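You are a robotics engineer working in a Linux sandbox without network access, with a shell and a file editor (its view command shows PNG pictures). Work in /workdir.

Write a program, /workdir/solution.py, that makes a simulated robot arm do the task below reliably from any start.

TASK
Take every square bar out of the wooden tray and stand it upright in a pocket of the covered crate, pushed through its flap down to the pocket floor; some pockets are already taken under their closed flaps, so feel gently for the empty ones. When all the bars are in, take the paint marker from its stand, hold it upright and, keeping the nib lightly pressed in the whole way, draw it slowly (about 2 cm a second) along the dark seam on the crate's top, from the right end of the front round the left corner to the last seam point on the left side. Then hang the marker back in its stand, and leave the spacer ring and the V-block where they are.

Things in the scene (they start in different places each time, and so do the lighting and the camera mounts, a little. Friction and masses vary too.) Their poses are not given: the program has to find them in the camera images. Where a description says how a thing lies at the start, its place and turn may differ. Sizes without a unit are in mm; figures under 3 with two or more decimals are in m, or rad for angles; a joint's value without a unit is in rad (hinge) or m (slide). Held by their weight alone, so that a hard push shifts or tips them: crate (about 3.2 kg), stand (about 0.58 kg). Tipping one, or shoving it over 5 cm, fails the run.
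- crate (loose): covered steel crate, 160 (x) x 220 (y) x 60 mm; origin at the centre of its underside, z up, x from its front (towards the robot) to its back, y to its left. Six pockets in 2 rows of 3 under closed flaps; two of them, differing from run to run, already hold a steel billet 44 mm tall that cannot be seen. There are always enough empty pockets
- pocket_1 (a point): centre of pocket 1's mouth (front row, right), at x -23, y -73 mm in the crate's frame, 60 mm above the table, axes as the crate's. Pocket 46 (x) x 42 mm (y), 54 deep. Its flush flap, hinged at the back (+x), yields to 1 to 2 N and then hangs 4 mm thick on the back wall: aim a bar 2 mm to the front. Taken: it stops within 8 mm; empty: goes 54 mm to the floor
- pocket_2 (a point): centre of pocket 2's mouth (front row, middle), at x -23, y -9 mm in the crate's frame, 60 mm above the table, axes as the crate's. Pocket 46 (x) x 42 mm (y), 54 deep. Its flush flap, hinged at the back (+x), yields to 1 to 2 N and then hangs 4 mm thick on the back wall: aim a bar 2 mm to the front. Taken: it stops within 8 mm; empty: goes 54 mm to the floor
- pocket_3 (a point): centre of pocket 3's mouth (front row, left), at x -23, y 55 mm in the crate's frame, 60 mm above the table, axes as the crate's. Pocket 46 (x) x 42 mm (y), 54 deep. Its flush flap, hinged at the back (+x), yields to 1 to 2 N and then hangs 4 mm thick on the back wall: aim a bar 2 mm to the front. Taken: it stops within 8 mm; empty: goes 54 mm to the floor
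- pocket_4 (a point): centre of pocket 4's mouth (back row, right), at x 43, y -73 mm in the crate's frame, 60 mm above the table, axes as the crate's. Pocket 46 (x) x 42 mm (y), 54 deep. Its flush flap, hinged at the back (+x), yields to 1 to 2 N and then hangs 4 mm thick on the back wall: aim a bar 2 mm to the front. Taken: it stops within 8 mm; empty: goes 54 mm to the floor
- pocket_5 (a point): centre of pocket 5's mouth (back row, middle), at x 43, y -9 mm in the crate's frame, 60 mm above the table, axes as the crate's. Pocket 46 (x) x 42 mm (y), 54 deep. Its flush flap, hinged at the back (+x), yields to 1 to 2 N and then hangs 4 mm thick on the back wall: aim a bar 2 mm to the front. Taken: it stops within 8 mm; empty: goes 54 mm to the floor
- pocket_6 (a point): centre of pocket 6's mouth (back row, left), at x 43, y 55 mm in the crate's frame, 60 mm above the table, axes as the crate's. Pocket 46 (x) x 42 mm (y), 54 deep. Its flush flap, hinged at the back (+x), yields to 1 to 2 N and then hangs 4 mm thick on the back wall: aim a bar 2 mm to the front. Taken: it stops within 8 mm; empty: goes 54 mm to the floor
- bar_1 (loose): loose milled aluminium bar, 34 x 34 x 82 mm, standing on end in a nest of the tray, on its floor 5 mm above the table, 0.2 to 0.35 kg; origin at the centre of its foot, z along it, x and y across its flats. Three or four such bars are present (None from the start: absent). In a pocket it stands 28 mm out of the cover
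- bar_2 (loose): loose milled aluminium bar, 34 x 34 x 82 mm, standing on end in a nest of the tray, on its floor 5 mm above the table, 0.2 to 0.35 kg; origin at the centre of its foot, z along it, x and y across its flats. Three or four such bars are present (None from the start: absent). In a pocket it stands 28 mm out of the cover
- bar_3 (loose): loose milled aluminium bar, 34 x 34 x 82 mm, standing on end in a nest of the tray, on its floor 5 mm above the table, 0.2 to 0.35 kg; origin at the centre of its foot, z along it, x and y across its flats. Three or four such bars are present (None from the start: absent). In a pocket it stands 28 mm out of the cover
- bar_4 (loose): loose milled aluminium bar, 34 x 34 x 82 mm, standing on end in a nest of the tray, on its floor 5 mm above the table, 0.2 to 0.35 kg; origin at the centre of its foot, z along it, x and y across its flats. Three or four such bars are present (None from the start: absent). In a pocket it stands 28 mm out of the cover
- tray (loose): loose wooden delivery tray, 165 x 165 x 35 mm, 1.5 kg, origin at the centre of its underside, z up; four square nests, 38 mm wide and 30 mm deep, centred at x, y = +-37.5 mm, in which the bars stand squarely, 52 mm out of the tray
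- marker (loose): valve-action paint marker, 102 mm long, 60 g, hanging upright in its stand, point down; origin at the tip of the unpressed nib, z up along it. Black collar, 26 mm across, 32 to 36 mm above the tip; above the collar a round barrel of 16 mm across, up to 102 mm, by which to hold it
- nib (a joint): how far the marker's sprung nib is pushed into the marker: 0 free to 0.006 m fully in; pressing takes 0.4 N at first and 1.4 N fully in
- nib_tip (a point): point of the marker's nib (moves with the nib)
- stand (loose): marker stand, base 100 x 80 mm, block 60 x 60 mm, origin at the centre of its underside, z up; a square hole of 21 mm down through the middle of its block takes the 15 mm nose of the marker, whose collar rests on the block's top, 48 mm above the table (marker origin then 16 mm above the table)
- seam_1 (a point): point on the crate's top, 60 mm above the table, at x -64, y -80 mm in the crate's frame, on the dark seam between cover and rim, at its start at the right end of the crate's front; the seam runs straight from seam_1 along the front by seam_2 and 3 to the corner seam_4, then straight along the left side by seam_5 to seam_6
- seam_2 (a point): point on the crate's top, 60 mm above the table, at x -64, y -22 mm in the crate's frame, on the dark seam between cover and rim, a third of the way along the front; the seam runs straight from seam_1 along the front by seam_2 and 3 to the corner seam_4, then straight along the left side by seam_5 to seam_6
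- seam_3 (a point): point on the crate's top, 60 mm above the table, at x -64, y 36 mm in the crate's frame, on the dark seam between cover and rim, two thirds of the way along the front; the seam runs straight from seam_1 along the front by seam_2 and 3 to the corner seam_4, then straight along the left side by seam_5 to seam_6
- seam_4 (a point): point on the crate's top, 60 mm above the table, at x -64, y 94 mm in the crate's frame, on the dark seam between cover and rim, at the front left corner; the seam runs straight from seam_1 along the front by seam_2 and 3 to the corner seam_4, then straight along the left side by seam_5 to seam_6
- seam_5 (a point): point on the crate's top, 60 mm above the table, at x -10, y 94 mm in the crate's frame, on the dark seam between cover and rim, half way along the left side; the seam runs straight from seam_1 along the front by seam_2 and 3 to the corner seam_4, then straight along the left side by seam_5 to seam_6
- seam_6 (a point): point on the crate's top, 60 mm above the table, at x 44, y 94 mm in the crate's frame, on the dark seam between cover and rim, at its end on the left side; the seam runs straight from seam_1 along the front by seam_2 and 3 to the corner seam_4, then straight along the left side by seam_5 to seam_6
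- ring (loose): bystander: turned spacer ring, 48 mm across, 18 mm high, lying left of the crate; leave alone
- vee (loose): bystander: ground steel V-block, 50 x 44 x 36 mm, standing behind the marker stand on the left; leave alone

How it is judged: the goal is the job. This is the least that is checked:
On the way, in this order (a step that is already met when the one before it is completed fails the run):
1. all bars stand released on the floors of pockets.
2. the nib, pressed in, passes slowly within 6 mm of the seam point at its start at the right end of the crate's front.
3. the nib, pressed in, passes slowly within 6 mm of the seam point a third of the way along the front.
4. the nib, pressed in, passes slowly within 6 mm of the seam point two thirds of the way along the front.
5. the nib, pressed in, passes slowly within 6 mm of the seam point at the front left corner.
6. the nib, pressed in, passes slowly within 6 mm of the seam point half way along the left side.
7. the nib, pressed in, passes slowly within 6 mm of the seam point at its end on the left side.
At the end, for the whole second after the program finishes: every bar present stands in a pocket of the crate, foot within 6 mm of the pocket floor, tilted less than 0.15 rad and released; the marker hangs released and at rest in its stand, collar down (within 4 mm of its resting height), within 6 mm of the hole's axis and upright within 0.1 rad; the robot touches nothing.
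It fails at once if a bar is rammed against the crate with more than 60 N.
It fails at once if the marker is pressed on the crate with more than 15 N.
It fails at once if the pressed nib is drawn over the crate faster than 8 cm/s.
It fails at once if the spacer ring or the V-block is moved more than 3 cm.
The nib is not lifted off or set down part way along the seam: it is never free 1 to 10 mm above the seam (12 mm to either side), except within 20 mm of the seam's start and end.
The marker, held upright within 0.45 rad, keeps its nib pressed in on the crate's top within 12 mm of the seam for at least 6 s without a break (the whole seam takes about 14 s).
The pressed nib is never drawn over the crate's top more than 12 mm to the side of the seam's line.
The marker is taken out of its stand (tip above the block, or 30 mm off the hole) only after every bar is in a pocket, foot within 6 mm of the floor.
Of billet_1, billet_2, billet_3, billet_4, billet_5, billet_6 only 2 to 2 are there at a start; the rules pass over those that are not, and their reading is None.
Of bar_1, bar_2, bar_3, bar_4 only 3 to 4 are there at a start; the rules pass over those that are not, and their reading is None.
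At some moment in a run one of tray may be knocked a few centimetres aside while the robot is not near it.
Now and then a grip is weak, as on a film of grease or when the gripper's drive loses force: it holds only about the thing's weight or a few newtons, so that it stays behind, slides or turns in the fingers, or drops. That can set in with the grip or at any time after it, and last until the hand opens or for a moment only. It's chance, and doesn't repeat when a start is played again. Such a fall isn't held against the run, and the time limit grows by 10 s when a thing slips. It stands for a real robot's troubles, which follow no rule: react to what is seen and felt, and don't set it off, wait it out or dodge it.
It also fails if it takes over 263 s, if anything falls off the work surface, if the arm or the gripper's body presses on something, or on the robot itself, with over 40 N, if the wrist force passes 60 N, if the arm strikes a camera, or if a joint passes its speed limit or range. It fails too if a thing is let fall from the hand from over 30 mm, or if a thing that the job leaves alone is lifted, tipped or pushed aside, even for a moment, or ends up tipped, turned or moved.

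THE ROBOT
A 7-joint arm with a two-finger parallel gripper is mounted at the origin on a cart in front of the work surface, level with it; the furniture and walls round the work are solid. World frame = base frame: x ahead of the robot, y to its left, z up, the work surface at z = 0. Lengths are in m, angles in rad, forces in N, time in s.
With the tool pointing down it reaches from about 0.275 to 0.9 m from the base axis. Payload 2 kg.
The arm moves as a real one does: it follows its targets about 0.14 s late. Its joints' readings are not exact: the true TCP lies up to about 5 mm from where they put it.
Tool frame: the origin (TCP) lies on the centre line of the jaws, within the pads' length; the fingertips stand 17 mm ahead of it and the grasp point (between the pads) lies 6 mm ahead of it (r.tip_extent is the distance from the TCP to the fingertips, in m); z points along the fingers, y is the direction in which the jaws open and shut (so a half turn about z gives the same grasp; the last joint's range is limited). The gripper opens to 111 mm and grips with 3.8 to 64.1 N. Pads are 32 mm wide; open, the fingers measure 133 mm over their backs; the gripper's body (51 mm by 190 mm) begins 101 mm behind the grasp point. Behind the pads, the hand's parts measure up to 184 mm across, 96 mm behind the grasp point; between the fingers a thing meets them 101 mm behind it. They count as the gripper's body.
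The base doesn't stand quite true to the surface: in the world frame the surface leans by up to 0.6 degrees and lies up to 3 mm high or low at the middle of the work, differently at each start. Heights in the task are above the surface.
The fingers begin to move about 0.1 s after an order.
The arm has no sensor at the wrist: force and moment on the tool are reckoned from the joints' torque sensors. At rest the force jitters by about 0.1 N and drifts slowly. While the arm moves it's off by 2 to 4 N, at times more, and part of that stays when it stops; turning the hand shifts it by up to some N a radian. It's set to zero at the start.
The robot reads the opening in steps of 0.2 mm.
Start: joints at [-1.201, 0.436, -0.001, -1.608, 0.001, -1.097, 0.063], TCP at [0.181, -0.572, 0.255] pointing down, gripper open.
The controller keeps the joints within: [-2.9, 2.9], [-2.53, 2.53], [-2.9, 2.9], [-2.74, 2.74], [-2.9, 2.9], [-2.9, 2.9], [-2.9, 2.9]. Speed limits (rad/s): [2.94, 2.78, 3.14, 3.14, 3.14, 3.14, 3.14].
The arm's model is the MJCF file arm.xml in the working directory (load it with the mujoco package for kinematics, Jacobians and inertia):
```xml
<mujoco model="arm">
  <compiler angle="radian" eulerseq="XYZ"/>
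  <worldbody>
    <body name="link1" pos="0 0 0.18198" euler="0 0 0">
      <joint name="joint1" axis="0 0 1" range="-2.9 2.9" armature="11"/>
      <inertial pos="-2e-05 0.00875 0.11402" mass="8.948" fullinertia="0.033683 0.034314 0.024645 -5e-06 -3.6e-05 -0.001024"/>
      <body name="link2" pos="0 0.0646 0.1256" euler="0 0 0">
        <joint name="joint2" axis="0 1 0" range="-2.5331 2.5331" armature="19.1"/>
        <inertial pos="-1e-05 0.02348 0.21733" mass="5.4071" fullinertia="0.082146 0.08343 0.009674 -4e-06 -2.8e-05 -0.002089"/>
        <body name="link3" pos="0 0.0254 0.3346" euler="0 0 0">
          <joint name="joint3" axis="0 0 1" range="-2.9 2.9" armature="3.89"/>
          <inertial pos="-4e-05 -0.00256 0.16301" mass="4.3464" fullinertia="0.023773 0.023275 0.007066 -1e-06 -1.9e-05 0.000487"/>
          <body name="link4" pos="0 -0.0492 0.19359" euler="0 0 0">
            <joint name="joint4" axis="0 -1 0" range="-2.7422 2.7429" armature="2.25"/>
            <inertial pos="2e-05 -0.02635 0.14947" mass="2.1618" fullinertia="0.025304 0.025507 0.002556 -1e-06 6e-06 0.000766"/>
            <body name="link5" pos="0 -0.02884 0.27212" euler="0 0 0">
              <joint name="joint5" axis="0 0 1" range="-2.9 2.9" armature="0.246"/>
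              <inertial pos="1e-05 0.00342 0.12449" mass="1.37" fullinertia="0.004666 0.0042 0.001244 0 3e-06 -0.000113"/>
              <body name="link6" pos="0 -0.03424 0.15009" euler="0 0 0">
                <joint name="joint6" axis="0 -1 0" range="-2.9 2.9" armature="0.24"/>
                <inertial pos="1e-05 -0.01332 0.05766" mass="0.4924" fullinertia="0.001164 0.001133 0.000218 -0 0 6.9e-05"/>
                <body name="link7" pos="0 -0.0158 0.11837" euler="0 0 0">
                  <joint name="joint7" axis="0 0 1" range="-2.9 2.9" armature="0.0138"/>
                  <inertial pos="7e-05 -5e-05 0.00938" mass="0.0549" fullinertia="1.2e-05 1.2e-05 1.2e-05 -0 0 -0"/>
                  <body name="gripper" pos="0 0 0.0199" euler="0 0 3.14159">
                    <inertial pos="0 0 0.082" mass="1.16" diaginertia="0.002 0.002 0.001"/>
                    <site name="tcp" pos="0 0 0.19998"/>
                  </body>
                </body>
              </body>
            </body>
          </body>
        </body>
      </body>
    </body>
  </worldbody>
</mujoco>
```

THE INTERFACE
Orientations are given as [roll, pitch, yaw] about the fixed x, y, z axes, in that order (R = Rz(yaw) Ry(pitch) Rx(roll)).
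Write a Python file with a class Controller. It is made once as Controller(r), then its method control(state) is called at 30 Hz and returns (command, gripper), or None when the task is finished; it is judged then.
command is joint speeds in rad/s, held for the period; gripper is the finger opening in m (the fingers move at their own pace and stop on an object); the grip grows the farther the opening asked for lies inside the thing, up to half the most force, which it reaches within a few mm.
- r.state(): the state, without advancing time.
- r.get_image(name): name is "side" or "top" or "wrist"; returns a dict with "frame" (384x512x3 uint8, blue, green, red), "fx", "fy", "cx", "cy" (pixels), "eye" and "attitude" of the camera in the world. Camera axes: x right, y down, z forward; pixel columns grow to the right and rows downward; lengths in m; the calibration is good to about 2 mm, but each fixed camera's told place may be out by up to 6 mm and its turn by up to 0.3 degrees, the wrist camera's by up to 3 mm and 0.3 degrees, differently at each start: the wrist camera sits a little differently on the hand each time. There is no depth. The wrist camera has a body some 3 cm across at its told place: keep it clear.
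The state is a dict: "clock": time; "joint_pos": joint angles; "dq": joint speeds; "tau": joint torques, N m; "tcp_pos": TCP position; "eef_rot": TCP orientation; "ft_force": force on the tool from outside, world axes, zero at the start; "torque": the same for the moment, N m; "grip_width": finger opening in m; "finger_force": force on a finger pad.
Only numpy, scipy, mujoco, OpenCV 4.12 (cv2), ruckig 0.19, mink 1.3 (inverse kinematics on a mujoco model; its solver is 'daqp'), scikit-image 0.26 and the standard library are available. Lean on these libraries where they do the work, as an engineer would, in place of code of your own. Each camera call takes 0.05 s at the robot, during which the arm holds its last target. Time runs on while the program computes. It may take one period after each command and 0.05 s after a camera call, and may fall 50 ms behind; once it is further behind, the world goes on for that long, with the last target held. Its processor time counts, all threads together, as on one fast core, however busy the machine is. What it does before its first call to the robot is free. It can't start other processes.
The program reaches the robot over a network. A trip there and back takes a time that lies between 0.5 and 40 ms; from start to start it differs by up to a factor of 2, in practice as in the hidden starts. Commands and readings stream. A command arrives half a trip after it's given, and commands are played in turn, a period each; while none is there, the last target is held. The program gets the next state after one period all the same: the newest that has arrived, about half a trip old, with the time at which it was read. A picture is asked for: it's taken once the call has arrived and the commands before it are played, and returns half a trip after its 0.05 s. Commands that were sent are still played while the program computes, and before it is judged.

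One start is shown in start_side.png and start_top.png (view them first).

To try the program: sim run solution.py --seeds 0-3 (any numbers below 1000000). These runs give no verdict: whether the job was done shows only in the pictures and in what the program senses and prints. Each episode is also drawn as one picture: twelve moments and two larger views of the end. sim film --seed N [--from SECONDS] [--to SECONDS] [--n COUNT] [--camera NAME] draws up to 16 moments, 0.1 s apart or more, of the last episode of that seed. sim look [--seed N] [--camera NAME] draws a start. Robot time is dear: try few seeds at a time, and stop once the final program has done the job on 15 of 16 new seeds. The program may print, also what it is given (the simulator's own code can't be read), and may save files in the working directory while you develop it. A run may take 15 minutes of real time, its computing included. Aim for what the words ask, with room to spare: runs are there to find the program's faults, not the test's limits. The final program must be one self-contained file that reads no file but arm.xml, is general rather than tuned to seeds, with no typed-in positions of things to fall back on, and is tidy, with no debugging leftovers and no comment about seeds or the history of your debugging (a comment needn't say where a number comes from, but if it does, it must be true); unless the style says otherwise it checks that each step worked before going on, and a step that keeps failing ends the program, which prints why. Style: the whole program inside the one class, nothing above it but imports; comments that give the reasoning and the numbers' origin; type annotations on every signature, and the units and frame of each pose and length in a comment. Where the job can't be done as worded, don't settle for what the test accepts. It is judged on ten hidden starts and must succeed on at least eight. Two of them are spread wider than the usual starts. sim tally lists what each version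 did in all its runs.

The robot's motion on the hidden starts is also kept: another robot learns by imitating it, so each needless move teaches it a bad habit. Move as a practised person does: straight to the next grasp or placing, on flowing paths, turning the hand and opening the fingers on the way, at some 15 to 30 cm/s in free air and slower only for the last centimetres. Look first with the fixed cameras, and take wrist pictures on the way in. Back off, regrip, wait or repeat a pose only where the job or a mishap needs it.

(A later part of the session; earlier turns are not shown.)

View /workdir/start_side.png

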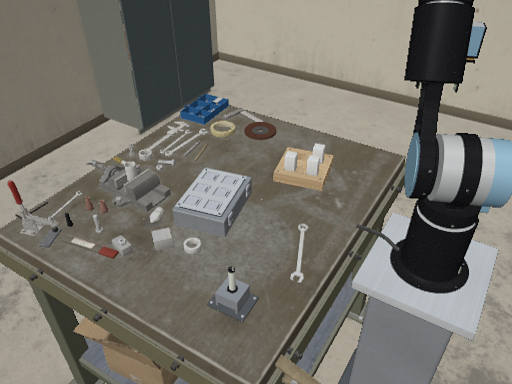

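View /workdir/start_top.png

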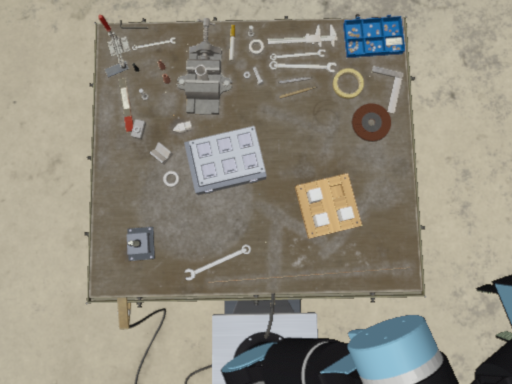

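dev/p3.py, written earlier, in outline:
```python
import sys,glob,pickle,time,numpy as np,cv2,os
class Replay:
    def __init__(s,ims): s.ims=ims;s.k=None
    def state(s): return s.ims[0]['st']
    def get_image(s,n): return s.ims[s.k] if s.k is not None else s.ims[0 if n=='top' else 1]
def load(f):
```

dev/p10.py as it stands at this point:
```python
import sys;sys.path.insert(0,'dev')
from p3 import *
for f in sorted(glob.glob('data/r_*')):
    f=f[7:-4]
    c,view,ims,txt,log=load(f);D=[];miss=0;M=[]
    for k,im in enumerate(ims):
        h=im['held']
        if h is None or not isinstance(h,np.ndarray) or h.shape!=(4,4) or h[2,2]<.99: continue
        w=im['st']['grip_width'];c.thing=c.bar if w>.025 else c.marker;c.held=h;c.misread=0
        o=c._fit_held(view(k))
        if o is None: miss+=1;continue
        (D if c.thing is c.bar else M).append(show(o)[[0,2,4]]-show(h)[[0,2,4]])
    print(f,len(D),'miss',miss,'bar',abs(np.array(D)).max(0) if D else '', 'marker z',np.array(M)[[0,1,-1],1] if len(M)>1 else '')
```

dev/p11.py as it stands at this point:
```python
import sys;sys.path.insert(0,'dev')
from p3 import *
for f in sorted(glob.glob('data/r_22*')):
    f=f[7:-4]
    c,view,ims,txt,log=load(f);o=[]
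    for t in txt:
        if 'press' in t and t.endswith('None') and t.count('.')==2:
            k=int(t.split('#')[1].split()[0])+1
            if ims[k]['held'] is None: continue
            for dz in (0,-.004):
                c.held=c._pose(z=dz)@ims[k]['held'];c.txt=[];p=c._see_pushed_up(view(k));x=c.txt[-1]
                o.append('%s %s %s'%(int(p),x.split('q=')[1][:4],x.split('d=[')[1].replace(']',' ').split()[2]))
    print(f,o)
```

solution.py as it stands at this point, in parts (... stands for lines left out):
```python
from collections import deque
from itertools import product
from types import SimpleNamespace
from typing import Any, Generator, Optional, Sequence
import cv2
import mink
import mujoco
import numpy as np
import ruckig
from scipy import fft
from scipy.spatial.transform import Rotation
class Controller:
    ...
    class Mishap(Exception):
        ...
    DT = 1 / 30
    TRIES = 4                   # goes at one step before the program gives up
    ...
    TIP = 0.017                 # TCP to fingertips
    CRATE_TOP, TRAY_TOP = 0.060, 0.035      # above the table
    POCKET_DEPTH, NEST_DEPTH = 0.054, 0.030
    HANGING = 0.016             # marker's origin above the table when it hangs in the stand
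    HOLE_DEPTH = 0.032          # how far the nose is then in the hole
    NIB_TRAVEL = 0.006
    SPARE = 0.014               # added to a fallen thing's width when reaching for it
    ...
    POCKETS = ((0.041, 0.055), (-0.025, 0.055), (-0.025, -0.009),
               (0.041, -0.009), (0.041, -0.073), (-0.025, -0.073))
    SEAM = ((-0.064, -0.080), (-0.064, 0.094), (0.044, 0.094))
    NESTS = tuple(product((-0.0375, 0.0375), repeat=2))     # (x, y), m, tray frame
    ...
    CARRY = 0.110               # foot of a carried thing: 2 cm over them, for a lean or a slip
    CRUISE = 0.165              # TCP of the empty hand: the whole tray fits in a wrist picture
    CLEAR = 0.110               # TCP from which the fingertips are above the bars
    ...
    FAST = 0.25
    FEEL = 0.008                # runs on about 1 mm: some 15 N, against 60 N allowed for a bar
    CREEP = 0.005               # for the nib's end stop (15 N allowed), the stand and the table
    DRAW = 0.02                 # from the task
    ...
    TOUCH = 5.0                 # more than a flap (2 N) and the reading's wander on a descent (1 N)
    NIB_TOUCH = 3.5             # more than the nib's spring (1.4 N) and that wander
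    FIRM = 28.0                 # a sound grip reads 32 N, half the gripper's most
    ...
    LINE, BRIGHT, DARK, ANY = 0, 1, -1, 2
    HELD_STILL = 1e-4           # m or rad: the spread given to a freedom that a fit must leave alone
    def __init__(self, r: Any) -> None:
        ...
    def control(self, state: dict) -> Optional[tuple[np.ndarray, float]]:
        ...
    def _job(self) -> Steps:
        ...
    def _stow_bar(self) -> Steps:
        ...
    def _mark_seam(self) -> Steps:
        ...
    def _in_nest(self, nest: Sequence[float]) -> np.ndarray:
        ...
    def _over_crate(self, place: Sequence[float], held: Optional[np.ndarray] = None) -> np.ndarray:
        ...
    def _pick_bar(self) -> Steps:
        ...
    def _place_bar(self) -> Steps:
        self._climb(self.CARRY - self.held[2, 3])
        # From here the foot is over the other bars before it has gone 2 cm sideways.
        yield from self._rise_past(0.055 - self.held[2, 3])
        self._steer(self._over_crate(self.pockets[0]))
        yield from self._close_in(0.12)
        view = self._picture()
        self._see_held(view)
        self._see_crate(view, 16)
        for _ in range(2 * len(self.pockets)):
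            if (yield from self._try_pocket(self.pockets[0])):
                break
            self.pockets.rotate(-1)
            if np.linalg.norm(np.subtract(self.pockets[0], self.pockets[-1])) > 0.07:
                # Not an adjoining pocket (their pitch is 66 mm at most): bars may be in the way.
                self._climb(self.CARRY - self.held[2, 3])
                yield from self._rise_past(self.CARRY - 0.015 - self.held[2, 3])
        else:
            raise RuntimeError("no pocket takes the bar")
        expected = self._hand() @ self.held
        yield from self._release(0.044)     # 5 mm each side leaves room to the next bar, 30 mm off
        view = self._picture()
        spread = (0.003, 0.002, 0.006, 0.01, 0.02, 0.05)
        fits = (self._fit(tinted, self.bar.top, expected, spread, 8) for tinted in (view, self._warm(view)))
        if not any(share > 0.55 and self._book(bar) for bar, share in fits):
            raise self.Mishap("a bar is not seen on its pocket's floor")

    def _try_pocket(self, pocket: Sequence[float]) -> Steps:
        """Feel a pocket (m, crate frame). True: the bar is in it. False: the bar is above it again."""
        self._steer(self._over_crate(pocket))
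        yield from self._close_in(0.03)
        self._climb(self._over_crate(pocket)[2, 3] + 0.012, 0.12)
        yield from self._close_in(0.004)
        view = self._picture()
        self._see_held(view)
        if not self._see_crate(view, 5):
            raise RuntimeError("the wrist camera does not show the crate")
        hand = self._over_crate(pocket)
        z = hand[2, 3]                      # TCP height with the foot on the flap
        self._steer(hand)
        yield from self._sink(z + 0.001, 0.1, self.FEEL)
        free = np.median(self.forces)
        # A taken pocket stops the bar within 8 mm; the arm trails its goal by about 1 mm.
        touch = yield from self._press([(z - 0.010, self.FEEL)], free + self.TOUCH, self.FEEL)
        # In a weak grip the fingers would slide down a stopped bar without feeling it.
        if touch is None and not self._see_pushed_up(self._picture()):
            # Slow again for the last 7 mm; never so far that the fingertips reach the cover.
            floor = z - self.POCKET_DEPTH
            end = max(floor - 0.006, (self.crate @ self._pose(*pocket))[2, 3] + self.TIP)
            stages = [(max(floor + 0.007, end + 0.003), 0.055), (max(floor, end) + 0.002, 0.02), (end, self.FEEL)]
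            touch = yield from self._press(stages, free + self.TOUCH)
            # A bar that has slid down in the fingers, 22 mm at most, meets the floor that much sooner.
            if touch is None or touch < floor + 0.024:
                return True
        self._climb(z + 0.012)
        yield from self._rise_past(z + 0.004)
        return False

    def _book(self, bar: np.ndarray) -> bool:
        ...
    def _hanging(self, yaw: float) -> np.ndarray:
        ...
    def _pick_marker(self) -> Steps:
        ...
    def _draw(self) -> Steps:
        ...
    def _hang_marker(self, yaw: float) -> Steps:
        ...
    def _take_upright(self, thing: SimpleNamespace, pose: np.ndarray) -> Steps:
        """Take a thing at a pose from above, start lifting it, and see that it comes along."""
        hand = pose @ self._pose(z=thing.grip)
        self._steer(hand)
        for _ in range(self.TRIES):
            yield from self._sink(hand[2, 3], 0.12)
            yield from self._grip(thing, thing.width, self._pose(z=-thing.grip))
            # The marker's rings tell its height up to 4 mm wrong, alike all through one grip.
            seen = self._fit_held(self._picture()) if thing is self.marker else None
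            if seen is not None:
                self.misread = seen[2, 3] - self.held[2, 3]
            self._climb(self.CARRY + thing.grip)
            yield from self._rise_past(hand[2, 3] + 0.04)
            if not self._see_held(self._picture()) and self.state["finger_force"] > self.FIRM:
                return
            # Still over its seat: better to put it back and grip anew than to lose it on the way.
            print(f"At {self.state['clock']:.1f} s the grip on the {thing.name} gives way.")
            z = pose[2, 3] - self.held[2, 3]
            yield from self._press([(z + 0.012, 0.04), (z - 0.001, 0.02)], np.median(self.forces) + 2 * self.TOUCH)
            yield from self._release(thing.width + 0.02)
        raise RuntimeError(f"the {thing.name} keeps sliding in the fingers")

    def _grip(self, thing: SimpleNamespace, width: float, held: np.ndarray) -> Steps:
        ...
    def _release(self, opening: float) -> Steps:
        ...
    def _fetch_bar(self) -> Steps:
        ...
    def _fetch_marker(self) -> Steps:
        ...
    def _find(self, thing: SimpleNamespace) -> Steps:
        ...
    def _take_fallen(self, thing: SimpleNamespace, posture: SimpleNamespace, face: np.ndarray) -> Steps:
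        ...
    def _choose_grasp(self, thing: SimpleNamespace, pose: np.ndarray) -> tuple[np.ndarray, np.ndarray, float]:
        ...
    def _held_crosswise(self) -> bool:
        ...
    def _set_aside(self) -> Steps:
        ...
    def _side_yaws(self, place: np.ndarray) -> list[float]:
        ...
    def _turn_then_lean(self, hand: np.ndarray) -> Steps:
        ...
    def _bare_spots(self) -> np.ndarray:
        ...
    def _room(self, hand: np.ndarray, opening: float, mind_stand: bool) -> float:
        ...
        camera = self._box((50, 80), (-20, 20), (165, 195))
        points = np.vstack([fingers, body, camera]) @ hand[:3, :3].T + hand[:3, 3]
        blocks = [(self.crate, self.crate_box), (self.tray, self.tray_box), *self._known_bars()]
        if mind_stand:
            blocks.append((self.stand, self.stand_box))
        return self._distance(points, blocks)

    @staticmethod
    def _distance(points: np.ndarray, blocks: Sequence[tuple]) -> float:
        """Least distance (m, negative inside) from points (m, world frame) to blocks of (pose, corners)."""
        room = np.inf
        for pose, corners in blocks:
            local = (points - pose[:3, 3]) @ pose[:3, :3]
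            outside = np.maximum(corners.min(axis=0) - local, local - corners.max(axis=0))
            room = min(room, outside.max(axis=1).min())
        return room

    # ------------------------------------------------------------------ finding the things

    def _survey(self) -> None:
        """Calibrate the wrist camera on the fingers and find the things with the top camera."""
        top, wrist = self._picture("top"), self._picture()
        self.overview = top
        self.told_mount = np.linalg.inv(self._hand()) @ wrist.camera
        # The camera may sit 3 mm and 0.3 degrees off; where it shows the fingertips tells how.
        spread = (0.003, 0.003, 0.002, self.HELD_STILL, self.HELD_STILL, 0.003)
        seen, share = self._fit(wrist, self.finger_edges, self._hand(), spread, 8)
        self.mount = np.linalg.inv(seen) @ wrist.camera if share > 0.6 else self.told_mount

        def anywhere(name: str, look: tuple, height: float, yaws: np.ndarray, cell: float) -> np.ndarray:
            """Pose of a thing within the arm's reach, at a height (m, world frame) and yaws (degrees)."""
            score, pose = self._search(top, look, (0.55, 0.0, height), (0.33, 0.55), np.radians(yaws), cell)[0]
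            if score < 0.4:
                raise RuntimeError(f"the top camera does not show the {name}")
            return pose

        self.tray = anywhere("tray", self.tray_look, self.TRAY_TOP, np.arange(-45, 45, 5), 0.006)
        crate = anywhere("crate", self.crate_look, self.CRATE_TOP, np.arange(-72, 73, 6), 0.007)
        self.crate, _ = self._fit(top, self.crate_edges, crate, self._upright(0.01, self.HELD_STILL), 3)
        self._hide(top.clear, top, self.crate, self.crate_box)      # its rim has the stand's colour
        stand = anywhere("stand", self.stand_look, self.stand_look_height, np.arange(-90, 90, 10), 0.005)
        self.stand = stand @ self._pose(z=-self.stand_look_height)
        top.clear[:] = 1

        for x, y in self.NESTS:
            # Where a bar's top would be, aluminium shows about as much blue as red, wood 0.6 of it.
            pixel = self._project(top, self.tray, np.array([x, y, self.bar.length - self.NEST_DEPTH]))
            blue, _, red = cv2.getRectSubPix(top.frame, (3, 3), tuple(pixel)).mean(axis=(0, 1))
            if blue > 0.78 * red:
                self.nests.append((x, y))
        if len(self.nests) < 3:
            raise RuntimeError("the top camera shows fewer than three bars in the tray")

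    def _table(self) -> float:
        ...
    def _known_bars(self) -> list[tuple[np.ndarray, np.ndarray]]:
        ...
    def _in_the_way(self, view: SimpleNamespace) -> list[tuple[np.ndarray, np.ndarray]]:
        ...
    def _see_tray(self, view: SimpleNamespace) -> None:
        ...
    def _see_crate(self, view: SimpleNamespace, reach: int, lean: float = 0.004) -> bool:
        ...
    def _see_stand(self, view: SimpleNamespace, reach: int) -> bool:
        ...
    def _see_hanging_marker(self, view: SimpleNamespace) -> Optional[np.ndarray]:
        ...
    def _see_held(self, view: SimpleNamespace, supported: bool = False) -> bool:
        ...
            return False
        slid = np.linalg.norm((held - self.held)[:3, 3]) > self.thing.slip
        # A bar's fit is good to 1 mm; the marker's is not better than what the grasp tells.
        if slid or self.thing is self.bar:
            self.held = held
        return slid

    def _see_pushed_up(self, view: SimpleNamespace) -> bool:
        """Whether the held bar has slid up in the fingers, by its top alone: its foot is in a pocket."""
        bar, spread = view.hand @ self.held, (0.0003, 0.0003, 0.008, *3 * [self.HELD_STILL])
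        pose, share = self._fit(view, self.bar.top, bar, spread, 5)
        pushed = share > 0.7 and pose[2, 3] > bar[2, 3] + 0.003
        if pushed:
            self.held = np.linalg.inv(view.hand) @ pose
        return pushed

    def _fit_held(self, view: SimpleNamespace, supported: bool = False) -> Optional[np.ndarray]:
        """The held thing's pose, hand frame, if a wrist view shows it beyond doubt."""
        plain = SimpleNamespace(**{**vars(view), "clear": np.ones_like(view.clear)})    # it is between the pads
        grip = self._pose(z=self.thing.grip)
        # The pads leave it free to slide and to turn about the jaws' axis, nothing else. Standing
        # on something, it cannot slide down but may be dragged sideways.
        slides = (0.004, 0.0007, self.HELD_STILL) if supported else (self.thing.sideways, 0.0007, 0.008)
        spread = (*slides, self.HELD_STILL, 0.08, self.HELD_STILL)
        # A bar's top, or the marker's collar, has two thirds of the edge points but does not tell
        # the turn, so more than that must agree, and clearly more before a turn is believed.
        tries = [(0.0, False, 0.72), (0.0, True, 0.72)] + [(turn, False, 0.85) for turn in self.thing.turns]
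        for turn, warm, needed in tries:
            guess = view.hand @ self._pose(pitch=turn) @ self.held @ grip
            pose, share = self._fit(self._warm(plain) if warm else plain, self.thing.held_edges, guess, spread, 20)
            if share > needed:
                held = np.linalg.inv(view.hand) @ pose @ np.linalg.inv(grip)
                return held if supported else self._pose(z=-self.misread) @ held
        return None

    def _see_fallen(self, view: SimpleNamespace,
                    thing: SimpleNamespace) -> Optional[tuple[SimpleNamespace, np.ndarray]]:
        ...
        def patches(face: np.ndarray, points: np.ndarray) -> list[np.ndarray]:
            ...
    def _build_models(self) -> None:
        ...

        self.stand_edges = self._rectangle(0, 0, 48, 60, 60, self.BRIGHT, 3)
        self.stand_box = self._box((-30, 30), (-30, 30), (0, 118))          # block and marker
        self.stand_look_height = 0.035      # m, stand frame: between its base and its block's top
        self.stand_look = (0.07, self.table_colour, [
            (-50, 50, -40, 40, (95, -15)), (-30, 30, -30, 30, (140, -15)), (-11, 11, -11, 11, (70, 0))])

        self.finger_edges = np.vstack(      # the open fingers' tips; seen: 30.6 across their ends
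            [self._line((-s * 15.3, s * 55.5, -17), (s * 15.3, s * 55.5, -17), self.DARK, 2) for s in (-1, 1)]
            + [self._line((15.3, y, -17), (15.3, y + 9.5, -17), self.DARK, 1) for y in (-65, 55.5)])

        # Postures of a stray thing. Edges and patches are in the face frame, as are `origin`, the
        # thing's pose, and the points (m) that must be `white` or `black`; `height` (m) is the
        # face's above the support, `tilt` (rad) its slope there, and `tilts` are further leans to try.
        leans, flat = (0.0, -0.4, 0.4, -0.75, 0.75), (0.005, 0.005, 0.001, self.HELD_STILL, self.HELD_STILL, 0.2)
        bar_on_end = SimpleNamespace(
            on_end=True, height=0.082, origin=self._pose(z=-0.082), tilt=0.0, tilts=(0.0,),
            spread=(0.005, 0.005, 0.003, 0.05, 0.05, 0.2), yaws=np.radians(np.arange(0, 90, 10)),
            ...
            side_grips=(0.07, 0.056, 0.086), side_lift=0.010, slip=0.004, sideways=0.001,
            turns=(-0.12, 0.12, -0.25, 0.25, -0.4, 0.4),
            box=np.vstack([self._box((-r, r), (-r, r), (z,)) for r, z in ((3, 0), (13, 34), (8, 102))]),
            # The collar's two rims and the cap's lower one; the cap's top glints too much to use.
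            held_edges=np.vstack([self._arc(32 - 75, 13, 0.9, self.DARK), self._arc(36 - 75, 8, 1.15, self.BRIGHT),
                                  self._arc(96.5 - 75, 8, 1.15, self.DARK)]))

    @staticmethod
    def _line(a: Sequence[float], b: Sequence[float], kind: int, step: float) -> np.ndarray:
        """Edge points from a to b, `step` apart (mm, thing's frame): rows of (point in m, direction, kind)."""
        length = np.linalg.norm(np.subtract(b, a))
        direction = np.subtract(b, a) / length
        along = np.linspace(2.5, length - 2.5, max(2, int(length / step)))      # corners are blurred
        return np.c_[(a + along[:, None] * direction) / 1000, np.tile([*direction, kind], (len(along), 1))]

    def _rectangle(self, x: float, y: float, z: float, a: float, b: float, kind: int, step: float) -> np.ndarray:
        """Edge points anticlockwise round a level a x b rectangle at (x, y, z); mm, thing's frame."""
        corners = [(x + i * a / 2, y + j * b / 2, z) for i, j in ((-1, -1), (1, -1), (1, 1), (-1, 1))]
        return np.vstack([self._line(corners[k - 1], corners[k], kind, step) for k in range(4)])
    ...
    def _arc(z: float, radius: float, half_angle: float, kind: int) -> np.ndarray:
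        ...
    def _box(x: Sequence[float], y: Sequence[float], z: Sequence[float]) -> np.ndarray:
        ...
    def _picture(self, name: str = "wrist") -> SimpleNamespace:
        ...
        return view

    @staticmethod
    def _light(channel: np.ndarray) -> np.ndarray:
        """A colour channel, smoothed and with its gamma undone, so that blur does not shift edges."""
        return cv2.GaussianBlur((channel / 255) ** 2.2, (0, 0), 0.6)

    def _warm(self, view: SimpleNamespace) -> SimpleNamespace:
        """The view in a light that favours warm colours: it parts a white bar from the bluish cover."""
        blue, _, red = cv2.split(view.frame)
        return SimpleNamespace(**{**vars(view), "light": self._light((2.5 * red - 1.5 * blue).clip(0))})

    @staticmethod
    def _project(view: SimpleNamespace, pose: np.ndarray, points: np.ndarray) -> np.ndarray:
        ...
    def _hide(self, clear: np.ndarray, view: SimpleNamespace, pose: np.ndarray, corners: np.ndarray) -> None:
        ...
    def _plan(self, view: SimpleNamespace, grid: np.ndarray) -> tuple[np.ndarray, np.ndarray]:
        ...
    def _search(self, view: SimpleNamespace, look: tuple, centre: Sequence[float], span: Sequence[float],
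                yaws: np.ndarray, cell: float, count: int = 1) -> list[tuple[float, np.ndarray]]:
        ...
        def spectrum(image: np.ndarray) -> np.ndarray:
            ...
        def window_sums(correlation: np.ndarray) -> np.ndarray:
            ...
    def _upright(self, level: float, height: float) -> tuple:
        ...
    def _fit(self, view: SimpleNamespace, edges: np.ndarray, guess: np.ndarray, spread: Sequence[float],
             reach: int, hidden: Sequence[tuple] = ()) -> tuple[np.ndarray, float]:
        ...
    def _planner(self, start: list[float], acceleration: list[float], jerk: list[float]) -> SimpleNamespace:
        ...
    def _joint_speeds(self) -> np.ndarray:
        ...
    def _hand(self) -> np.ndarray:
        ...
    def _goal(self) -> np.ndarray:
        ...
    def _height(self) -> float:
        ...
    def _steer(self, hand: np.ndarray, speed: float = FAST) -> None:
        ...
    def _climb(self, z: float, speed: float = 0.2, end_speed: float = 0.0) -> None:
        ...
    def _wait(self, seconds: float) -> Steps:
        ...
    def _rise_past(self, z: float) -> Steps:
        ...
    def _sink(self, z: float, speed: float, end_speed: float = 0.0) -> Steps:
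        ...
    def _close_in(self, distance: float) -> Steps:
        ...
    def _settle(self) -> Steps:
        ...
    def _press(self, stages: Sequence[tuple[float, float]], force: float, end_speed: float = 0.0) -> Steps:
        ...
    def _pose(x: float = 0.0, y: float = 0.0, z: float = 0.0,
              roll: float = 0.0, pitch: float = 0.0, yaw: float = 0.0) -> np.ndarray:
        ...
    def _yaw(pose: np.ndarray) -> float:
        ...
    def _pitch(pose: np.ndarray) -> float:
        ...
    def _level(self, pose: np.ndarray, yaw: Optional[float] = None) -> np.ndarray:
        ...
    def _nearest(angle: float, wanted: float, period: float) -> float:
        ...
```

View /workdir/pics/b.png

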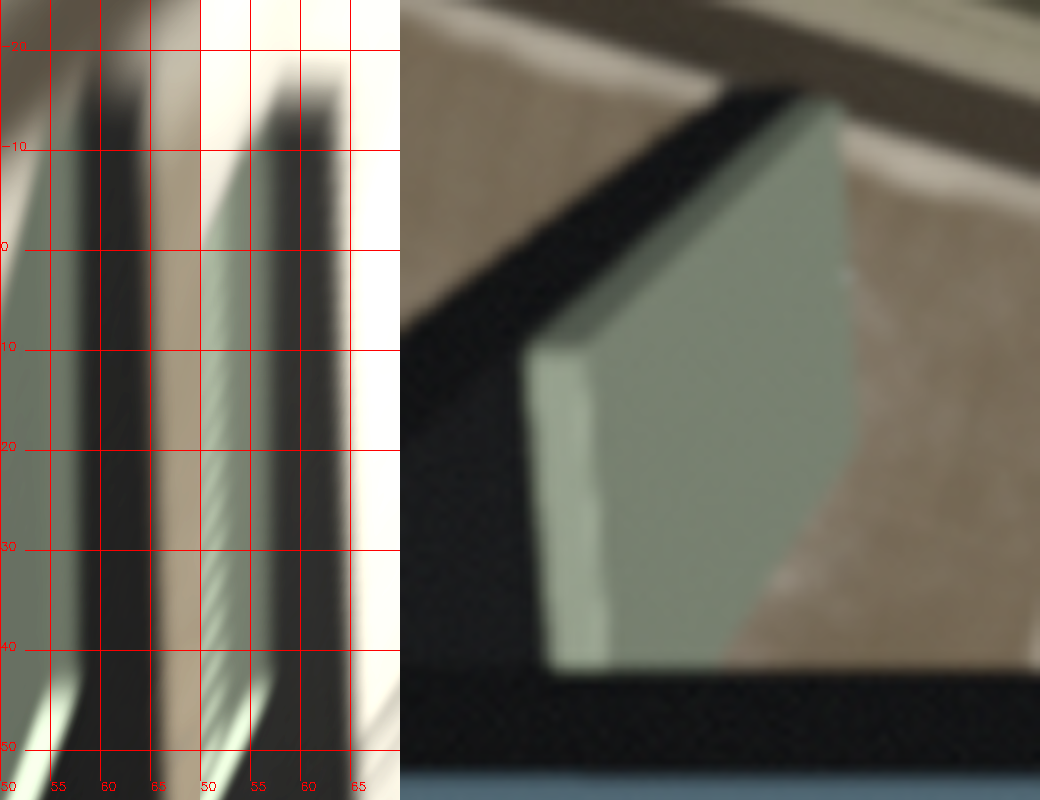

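```bash
cd /workdir && cat > dev/p16.py <<'E'
import sys;sys.path.insert(0,'dev')
from p3 import *
np.set_printoptions(precision=2)
def extra(c,Y,Z):
    return np.vstack([c._line((15.3,s*Y,z0),(x,s*Y,Z),k,st) for s,k in ((1,KK),(-1,-KK)) for z0,x,st in ((-14,15.3,4),)]+[c._line((15.3,s*Y,Z),(-4,s*Y,Z),k,1.2) for s,k in ((1,KK),(-1,-KK))])
V=[]
for f in sorted(glob.glob('data/r_2[12]*'))[4:]:
    c,view,ims,txt,log=load(f[7:-4]);c.mount=None;v=view(1);V.append((f[7:-4],v,c._hand()))
sp=(.003,.003,.002,1e-4,1e-4,.003)
def cal(E):
    o=[]
    for f,v,h in V:
        T,q=Base._fit(c,v,E,h,sp,8);o.append(np.r_[show(np.linalg.inv(h)@T)[[0,1,2,5]],q])
    return np.array(o)
old=cal(c.finger_edges);good=old[:,4]>.8
for KK in (1,-1):
  for Y,Z in ((57.6,43),(57.6,42.5),(57.6,43.5),(57.4,43),(57.8,43),(57.8,42.5),(58,42.5),(58,42)):
    n=cal(np.vstack([c.finger_edges,extra(c,Y,Z)]));d=(n-old)[good];print(KK,Y,Z,d.mean(0),d.std(0),'q',n[:,4].mean().round(2),n[:,4].min().round(2),n[~good].tolist() if 0 else '')
    if n[:,4].mean()<.6: break
E
python dev/p16.py
```

```text
1 57.6 43 [-0.38  0.29  0.19  0.   -0.07] [0.21 0.11 0.13 0.09 0.08] q 0.8 0.51 
1 57.6 42.5 [-0.38  0.29  0.66 -0.02 -0.12] [0.22 0.12 0.14 0.12 0.08] q 0.76 0.48 
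1 57.6 43.5 [-0.4   0.3  -0.29  0.   -0.05] [0.19 0.11 0.14 0.08 0.07] q 0.83 0.7 
1 57.4 43 [-0.22  0.32  0.64 -0.01 -0.1 ] [0.2  0.12 0.14 0.1  0.09] q 0.78 0.5 
1 57.8 43 [-0.56  0.27 -0.26  0.01 -0.09] [0.22 0.11 0.14 0.1  0.07] q 0.79 0.69 
1 57.8 42.5 [-0.55  0.27  0.22  0.01 -0.1 ] [0.24 0.11 0.14 0.11 0.07] q 0.78 0.51 
1 58 42.5 [-0.72  0.25 -0.23  0.02 -0.11] [0.24 0.11 0.14 0.12 0.06] q 0.77 0.63 
1 58 42 [-0.73  0.25  0.25  0.01 -0.12] [0.26 0.11 0.15 0.13 0.06] q 0.75 0.51 
-1 57.6 43 [ 1.64 -0.79 -2.37 -0.02 -0.51] [3.48 1.29 1.86 0.31 0.06] q 0.38 0.28
```

```bash
cd /workdir && sed -i 's/^for KK in (1,-1):/for KK in (1,):/; s/  for Y,Z in .*/  for Y,Z in ((57.3,43.5),(57.2,43.8),(57.3,44),(57.1,44),(57.0,44.3),(57.4,43.8)):/; s/n\[~good\].tolist() if 0 else ../"\\n",np.c_[old,n][~good]/' dev/p16.py && python dev/p16.py
```

```text
1 57.3 43.5 [-0.15  0.33  0.4   0.   -0.06] [0.17 0.12 0.13 0.07 0.09] q 0.81 0.52 
 [[ 0.31 -0.95  0.93  0.18  0.58 -0.14 -0.62  1.41  0.18  0.72]
 [ 2.92  0.58  1.28 -0.26  0.56  1.46 -0.07 -0.66  0.14  0.52]]
1 57.2 43.8 [-0.09  0.34  0.35 -0.   -0.06] [0.15 0.13 0.13 0.06 0.1 ] q 0.82 0.59 
 [[ 0.31 -0.95  0.93  0.18  0.58 -0.08 -0.61  1.35  0.22  0.71]
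 [ 2.92  0.58  1.28 -0.26  0.56  1.59 -0.09 -0.8   0.09  0.59]]
1 57.3 44 [-0.18  0.33 -0.07 -0.   -0.04] [0.15 0.12 0.13 0.06 0.09] q 0.84 0.6 
 [[ 0.31 -0.95  0.93  0.18  0.58 -0.17 -0.63  0.93  0.21  0.74]
 [ 2.92  0.58  1.28 -0.26  0.56  1.5  -0.16 -1.34  0.06  0.6 ]]
1 57.1 44 [-0.02  0.36  0.39 -0.   -0.07] [0.14 0.13 0.13 0.06 0.09] q 0.82 0.58 
 [[ 0.31 -0.95  0.93  0.18  0.58  0.01 -0.6   1.39  0.24  0.8 ]
 [ 2.92  0.58  1.28 -0.26  0.56  1.65 -0.07 -0.73  0.11  0.58]]
1 57.0 44.3 [-0.03  0.42  0.23 -0.03 -0.08] [0.36 0.27 0.61 0.11 0.11] q 0.8 0.5 
 [[ 0.31 -0.95  0.93  0.18  0.58  0.08 -0.59  1.34  0.25  0.81]
 [ 2.92  0.58  1.28 -0.26  0.56  1.75 -0.16 -1.03  0.01  0.58]]
1 57.4 43.8 [-0.25  0.32 -0.11 -0.   -0.04] [0.16 0.12 0.13 0.07 0.09] q 0.84 0.67 
 [[ 0.31 -0.95  0.93  0.18  0.58 -0.25 -0.64  0.89  0.19  0.72]
 [ 2.92  0.58  1.28 -0.26  0.56  2.72  1.33  1.87 -0.16  0.72]]
```

```bash
cd /workdir && python - <<'E'
exec(open('dev/ed.py').read())
rep('''        # The camera may sit 3 mm and 0.3 degrees off; where it shows the fingertips tells how.
''','''        # The camera may sit 3 mm and 0.3 degrees off; where it shows the fingers tells how.
''')
rep('''        seen, share = self._fit(wrist, self.finger_edges, self._hand(), spread, 8)
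        self.mount = np.linalg.inv(seen) @ wrist.camera if share > 0.6 else self.told_mount
''','''        seen, share = max((self._fit(wrist, self.finger_edges, self._hand() @ self._pose(z=z), spread, 8)
                           for z in (0.0, -0.002, 0.002)), key=lambda fit: fit[1])
        self.mount = np.linalg.inv(seen) @ wrist.camera if share > 0.55 else self.told_mount
''')
between("        self.finger_edges = np.vstack(","        # Postures of a stray","""        # The open fingers. Seen: their tips, 30.6 across, and the pads' backs, which show against
        # the black fingers whatever lies below.
        self.finger_edges = np.vstack(
            [self._line((-s * 15.3, s * 55.5, -17), (s * 15.3, s * 55.5, -17), self.DARK, 2) for s in (-1, 1)]
            + [self._line((15.3, y, -17), (15.3, y + 9.5, -17), self.DARK, 1) for y in (-65, 55.5)]
            + [self._line((15.3, s * 57.4, 43.8), (x, s * 57.4, z), kind * side, step)
               for s, side in ((1, self.BRIGHT), (-1, self.DARK))
               for x, z, kind, step in ((15.3, -14, -1, 4), (-4, 43.8, 1, 1.2))])

""")
rep("""            + [self._line((15.3, s * 57.4, 43.8), (x, s * 57.4, z), kind * side, step)
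               for s, side in ((1, self.BRIGHT), (-1, self.DARK))
               for x, z, kind, step in ((15.3, -14, -1, 4), (-4, 43.8, 1, 1.2))])
""","""            + [self._line((15.3, y, -14), (15.3, y, 43.8), kind, 4) for y, kind in backs]
            + [self._line((15.3, y, 43.8), (-4, y, 43.8), kind, 1.2) for y, kind in backs])
""")
rep("""        self.finger_edges = np.vstack(
""","""        backs = ((57.4, self.BRIGHT), (-57.4, self.DARK))
        self.finger_edges = np.vstack(
""")

# floor check before letting go
between("        expected = self._hand() @ self.held","    def _try_pocket",'''        # Looked at while still held: against the pads its top shows better than against the cover.
        yield
        bar = self._see_held_top(self._picture())
        yield from self._release(0.044)     # 5 mm each side leaves room to the next bar, 30 mm off
        if bar is None or not self._book(bar):
            raise self.Mishap("a bar is not seen on its pocket's floor")

''')
rep('''        # In a weak grip the fingers would slide down a stopped bar without feeling it.
        if touch is None and not self._see_pushed_up(self._picture()):
''','''        # In a weak grip the fingers would slide down a stopped bar without feeling it.
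        if touch is None and not self._see_pushed_up(self._picture()):
''')
between("    def _see_pushed_up","    def _fit_held",'''    def _see_held_top(self, view: SimpleNamespace) -> Optional[np.ndarray]:
        """Pose of the held bar by its top alone, for when its foot is in a pocket."""
        spread = (0.0003, 0.0003, 0.008, self.HELD_STILL, self.HELD_STILL, self.HELD_STILL)
        pose, share = self._fit(self._between_pads(view), self.bar.top, view.hand @ self.held, spread, 5)
        return pose if share > 0.6 else None

    def _see_pushed_up(self, view: SimpleNamespace) -> bool:
        """Whether the bar in a pocket's mouth has slid up in the fingers; if so, update its pose there."""
        bar = self._see_held_top(view)
        pushed = bar is not None and bar[2, 3] > (view.hand @ self.held)[2, 3] + 0.003
        if pushed:
            self.held = np.linalg.inv(view.hand) @ bar
        return pushed

''')
rep('''        plain = SimpleNamespace(**{**vars(view), "clear": np.ones_like(view.clear)})    # it is between the pads
''','''        plain = self._between_pads(view)
''')
rep('''    def _warm(self''','''    @staticmethod
    def _between_pads(view: SimpleNamespace) -> SimpleNamespace:
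        """The view for a held thing, which only the gripper's body can hide, not the fingers."""
        rows = view.clear.max(axis=1, keepdims=True)
        return SimpleNamespace(**{**vars(view), "clear": rows * np.ones_like(view.clear)})

    def _warm(self''')

between('''            z = pose[2, 3] - self.held[2, 3]
''','''            yield from self._release(thing.width + 0.02)''','''            self._climb(self._height() + 0.025)     # about the way it takes to stop
            yield from self._settle()
            self._see_held(self._picture())
            # Feeling at the seat's rim, 30 to 32 mm up, and again at its bottom.
            z = pose[2, 3] - self.held[2, 3]
            stages = [(z + 0.036, 0.08), (z + 0.026, self.FEEL), (z + 0.010, 0.03), (z - 0.001, self.FEEL)]
            yield from self._press([stage for stage in stages if stage[0] < self._height() - 0.002],
                                   np.median(self.forces) + 2 * self.TOUCH)
''')
save()
E
cat > dev/p17.py <<'E'
import sys;sys.path.insert(0,'dev')
from p3 import *
for f in sorted(glob.glob('data/r_2[12]*'))[4:]:
    c,view,ims,txt,log=load(f[7:-4]);print(f[7:-4],show(np.linalg.inv(c.told_mount)@c.mount)[[0,1,2,5]],[t.split('q=')[1][:4] for t in c.txt[:3]],txt[0].split('q=')[1][:26],end=' ')
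    for k,im in enumerate(ims):
        if im['held'] is not None:
            c.held=c._pose(z=-.077);c.thing=c.bar;h=c._fit_held(view(k+1 if k+1<len(ims) else k));print(h is not None and show(h)[[0,1,2,4]]);break
    else: print()
E
python dev/p17.py; python dev/p10.py | tail -19; sed -i "s/for dz in (0,-.004)/for dz in (0,)/" dev/p11.py; python dev/p11.py
```

```text
216624622 [-0.3  1.4 -1.3  0. ] ['0.89', '0.89', '0.89'] 0.92 d=[ 1.3 -0.5 -1.5 -0. [  0.1  -0.  -77.7  -0. ]
216625642 [-0.2  0.1  2.   0. ] ['0.90', '0.75', '0.90'] 0.88 d=[ 0.7 -0.5  2.2  0. [  1.3  -0.1 -75.9  -0.8]
216627547 [-1.1 -0.4  2.8 -0. ] ['0.89', '0.45', '0.90'] 0.90 d=[ 0.4 -1.3  2.9 -0. [  0.2  -0.1 -77.6  -0.1]
216721437 [ 0.8 -0.1  1.5  0.2] ['0.87', '0.87', '0.87'] 0.90 d=[0.4 0.2 1.6 0.  0. [  0.2  -0.1 -77.9  -0.1]
216725808 [ 0.6 -0.5  1.2 -0.1] ['0.86', '0.87', '0.86'] 0.90 d=[-0.   0.4  1.4 -0. [ -0.6  -0.1 -76.6  -0. ]
216728155 [ 1.8 -0.9 -1.1  0.1] ['0.87', '0.88', '0.87'] 0.83 d=[-0.8  1.5 -0.6  0. [ -0.1  -0.1 -77.1  -0.2]
216731215 [-1.5  0.1  1.5 -0.1] ['0.86', '0.40', '0.86'] 0.81 d=[ 0.7 -1.8  1.5 -0. [ -0.4  -0.1 -77.1  -0.2]
217096600 [ 1.9 -1.   0.9  0.1] ['0.94', '0.48', '0.94'] 0.90 d=[-0.8  1.6  1.   0. False
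217834442 [-1.5  0.1  1.5 -0.1] ['0.86', '0.40', '0.86'] 0.85 d=[ 0.7 -1.8  1.4 -0. [ -0.3  -0.2 -77.4  -0.2]
218463685 [-0.   0.7  2.7 -0.1] ['0.89', '0.50', '0.88'] 0.88 d=[ 1.7 -0.1  2.6 -0. [  0.6  -0.1 -76.9  -0.6]
218507811 [-1.8 -0.   2.  -0.1] ['0.86', '0.48', '0.86'] 0.90 d=[ 0.8 -2.2  2.1 -0. False
219173646 [-0.   0.7  2.7 -0.1] ['0.89', '0.50', '0.88'] 0.88 d=[ 1.7 -0.1  2.6 -0. [  0.6  -0.1 -76.9  -0.6]
219298996 [-1.2 -1.6 -0.7 -0. ] ['0.67', '0.67', '0.69'] 0.96 d=[-1.7 -1.7 -0.2 -0. [ -0.7  -0.2 -77.5  -0.6]
219441560 [-1.8 -0.   2.  -0.1] ['0.86', '0.48', '0.86'] 0.90 d=[ 0.8 -2.2  2.1 -0. False
220511792 [-0.   0.7  2.7 -0.1] ['0.89', '0.50', '0.88'] 0.88 d=[ 1.7 -0.1  2.6 -0. [  0.6  -0.1 -76.9  -0.6]
220602610 [-1.2 -1.6 -0.7 -0. ] ['0.67', '0.67', '0.69'] 0.96 d=[-1.7 -1.7 -0.2 -0. [ -0.7  -0.2 -77.5  -0.6]
220986508 [2.6 0.1 2.6 0. ] ['0.91', '0.85', '0.91'] 0.88 d=[0.7 2.3 2.5 0.  0. False
221018570 [-0.8 -1.   0.8  0. ] ['0.90', '0.91', '0.91'] 0.90 d=[-0.7 -1.   1.1  0. False
221356516 [ 0.1  2.  -1.5 -0.1] ['0.80', '0.79', '0.71'] 0.90 d=[ 2.  -0.3 -1.5 -0. [  0.9  -0.1 -77.   -0.5]
221436310 [-0.3 -1.2  1.3  0.1] ['0.90', '0.50', '0.90'] 0.92 d=[-0.7 -0.8  1.7  0. [  1.1  -0.1 -76.9  -0.8]
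221440611 [-1.6 -1.   0.4 -0.1] ['0.87', '0.87', '0.87'] 0.90 d=[-0.9 -1.8  0.6 -0. [  0.5  -0.2 -77.   -0.5]
221469292 [-0.1 -1.6  0.5 -0.2] ['0.82', '0.42', '0.85'] 0.85 d=[-1.3 -0.2  0.9 -0. [ -0.9  -0.1 -78.1  -0.2]
221714285 [-0.5  0.3  1.7 -0. ] ['0.87', '0.87', '0.87'] 0.81 d=[ 0.8 -0.6  1.9 -0. [  0.7  -0.1 -76.7  -0.9]
221719831 [ 0.5 -1.2  1.1  0. ] ['0.91', '0.50', '0.91'] 0.88 d=[-0.8  0.1  1.4  0. [ -0.1  -0.1 -76.8  -0.3]
221745187 [-2.6  0.8  1.3  0.1] ['0.81', '0.81', '0.80'] 0.94 d=[ 1.7 -3.1  1.2  0. [  0.2  -0.1 -76.9  -0.1]
221754408 [ 0.1  2.  -1.5 -0.1] ['0.80', '0.79', '0.71'] 0.90 d=[ 2.  -0.3 -1.5 -0. [  0.9  -0.1 -77.   -0.5]
221929106 [-0.8  0.6 -0.4 -0. ] ['0.85', '0.85', '0.85'] 0.92 d=[ 1.1 -1.  -0.6  0. [  0.7  -0.1 -78.   -0.4]
221950937 [ 0.1 -1.2 -1.4 -0. ] ['0.87', '0.87', '0.87'] 0.90 d=[-1.3 -0.2 -0.8  0. [  0.8  -0.1 -76.8  -1.1]
221958190 [-3.1  1.   1.3 -0.1] ['0.69', '0.40', '0.71'] 0.85 d=[ 1.7 -3.4  1.2 -0. [  0.8  -0.2 -77.   -0.5]
222214545 [-0.4 -0.5  0.8  0.2] ['0.72', '0.71', '0.72'] 0.58 d=[ 0.3 -1.   0.9  0. [  0.7  -0.1 -76.9  -0.5]
222215600 [-0.2 -1.6  1.6 -0. ] ['0.80', '0.63', '0.80'] 0.92 d=[-1.1 -0.5  1.9 -0. [  1.2  -0.  -76.4  -0.8]
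222219425 [-1.7  0.6  1.5  0.1] ['0.88', '0.43', '0.88'] 0.92 d=[ 1.2 -2.1  1.4  0. [ -1.   -0.1 -79.1  -0.6]
222767280 [ 1.2  2.3  2.4 -0.2] ['0.72', '0.52', '0.72'] 0.56 d=[ 2.9  0.6  1.3 -0. [ -2.2  -0.2 -78.7  -0.6]
220511792 20 miss 0 bar [2.7 4.1 1.7] marker z [-0.5 -0.1  0.2]
220602610 20 miss 2 bar [3.1 2.3 1.8] marker z [-1.5 -1.6 -1.2]
220986508 18 miss 1 bar [3.1 3.7 1.7] marker z 
221018570 13 miss 1 bar [2.7 3.8 2. ] marker z [1.3 1.  1.7]
221356516 7 miss 1 bar [2.8 1.6 1.5] marker z 
221436310 12 miss 0 bar [2.7 1.6 1.6] marker z [-1.7 -2.5 -2.4]
221440611 12 miss 0 bar [1.6 0.7 1.2] marker z [ 0.1 -0.1 -0.5]
221469292 17 miss 0 bar [1.3 0.7 0.8] marker z [-3.5 -4.2 -4.6]
221714285 13 miss 0 bar [0.9 1.1 1.1] marker z [0.4 0.8 0.5]
221719831 12 miss 1 bar [3.2 1.  1.8] marker z [-1.1 -1.3 -1.3]
221745187 17 miss 0 bar [1.1 0.7 0.6] marker z [-3.5 -3.  -3.8]
221754408 18 miss 4 bar [6.2 5.7 3.9] marker z [-2.  -1.1 -1.6]
221929106 14 miss 0 bar [4.3 1.7 2.2] marker z [-2.5 -1.8 -2.9]
221950937 18 miss 0 bar [2.  2.  1.7] marker z [1.2 1.6 0.7]
221958190 18 miss 0 bar [2.1 2.7 1.3] marker z [ 0.5  0.4 -0.1]
222214545 14 miss 0 bar [1.6 1.5 1. ] marker z [-0.8 -1.1 -1.3]
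222215600 14 miss 0 bar [2.6 1.2 1.7] marker z [1.2 1.2 0.9]
222219425 13 miss 0 bar [1.1 1.7 1. ] marker z [-1.  -0.3 -0.5]
222767280 12 miss 2 bar [3.2 2.5 0.9] marker z [3.7 3.6 3.6]
220511792 ['0 0.99 -0.2', '0 1.00 -0.2', '0 1.00 0.5', '0 0.99 0.']
220602610 ['0 1.00 0.', '0 0.97 0.1', '0 0.99 0.3', '0 1.00 0.2']
220986508 ['0 1.00 0.5', '0 1.00 0.3', '0 1.00 0.', '0 1.00 -0.2']
221018570 ['0 0.99 0.3', '0 1.00 -0.1', '0 0.99 0.1']
221356516 ['0 1.00 -2.6', '0 1.00 0.1']
221436310 ['0 1.00 0.3', '0 1.00 0.6', '0 1.00 0.7']
221440611 ['0 0.99 0.3', '0 1.00 0.4', '0 1.00 0.5']
221469292 ['0 0.99 -0.5', '0 1.00 -0.', '0 1.00 0.4', '0 1.00 0.1']
221714285 ['0 1.00 0.3', '0 1.00 0.8', '0 1.00 0.6']
221719831 ['0 1.00 -0.4', '0 1.00 0.4', '0 1.00 0.3']
221745187 ['0 1.00 -0.4', '0 1.00 -0.2', '0 1.00 0.4', '0 1.00 -0.1']
221754408 ['0 0.99 0.5', '0 1.00 0.1', '0 1.00 0.', '0 1.00 -0.1', '0 1.00 -0.']
221929106 ['0 1.00 -0.6', '0 1.00 -0.1', '0 1.00 -0.1']
221950937 ['0 0.99 -0.6', '0 1.00 0.9', '0 0.99 0.2', '0 0.99 1.3']
221958190 ['0 1.00 0.', '0 1.00 0.1', '0 0.97 -0.', '0 1.00 -0.1']
222214545 ['0 1.00 -1.1', '0 1.00 -1.', '0 1.00 -1.']
222215600 ['0 0.99 0.3', '0 0.99 -0.', '0 0.99 0.5']
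222219425 ['0 0.99 0.3', '0 1.00 0.1', '0 1.00 0.3']
222767280 ['0 0.66 0.7', '0 0.88 0.7', '0 0.66 0.5']
```

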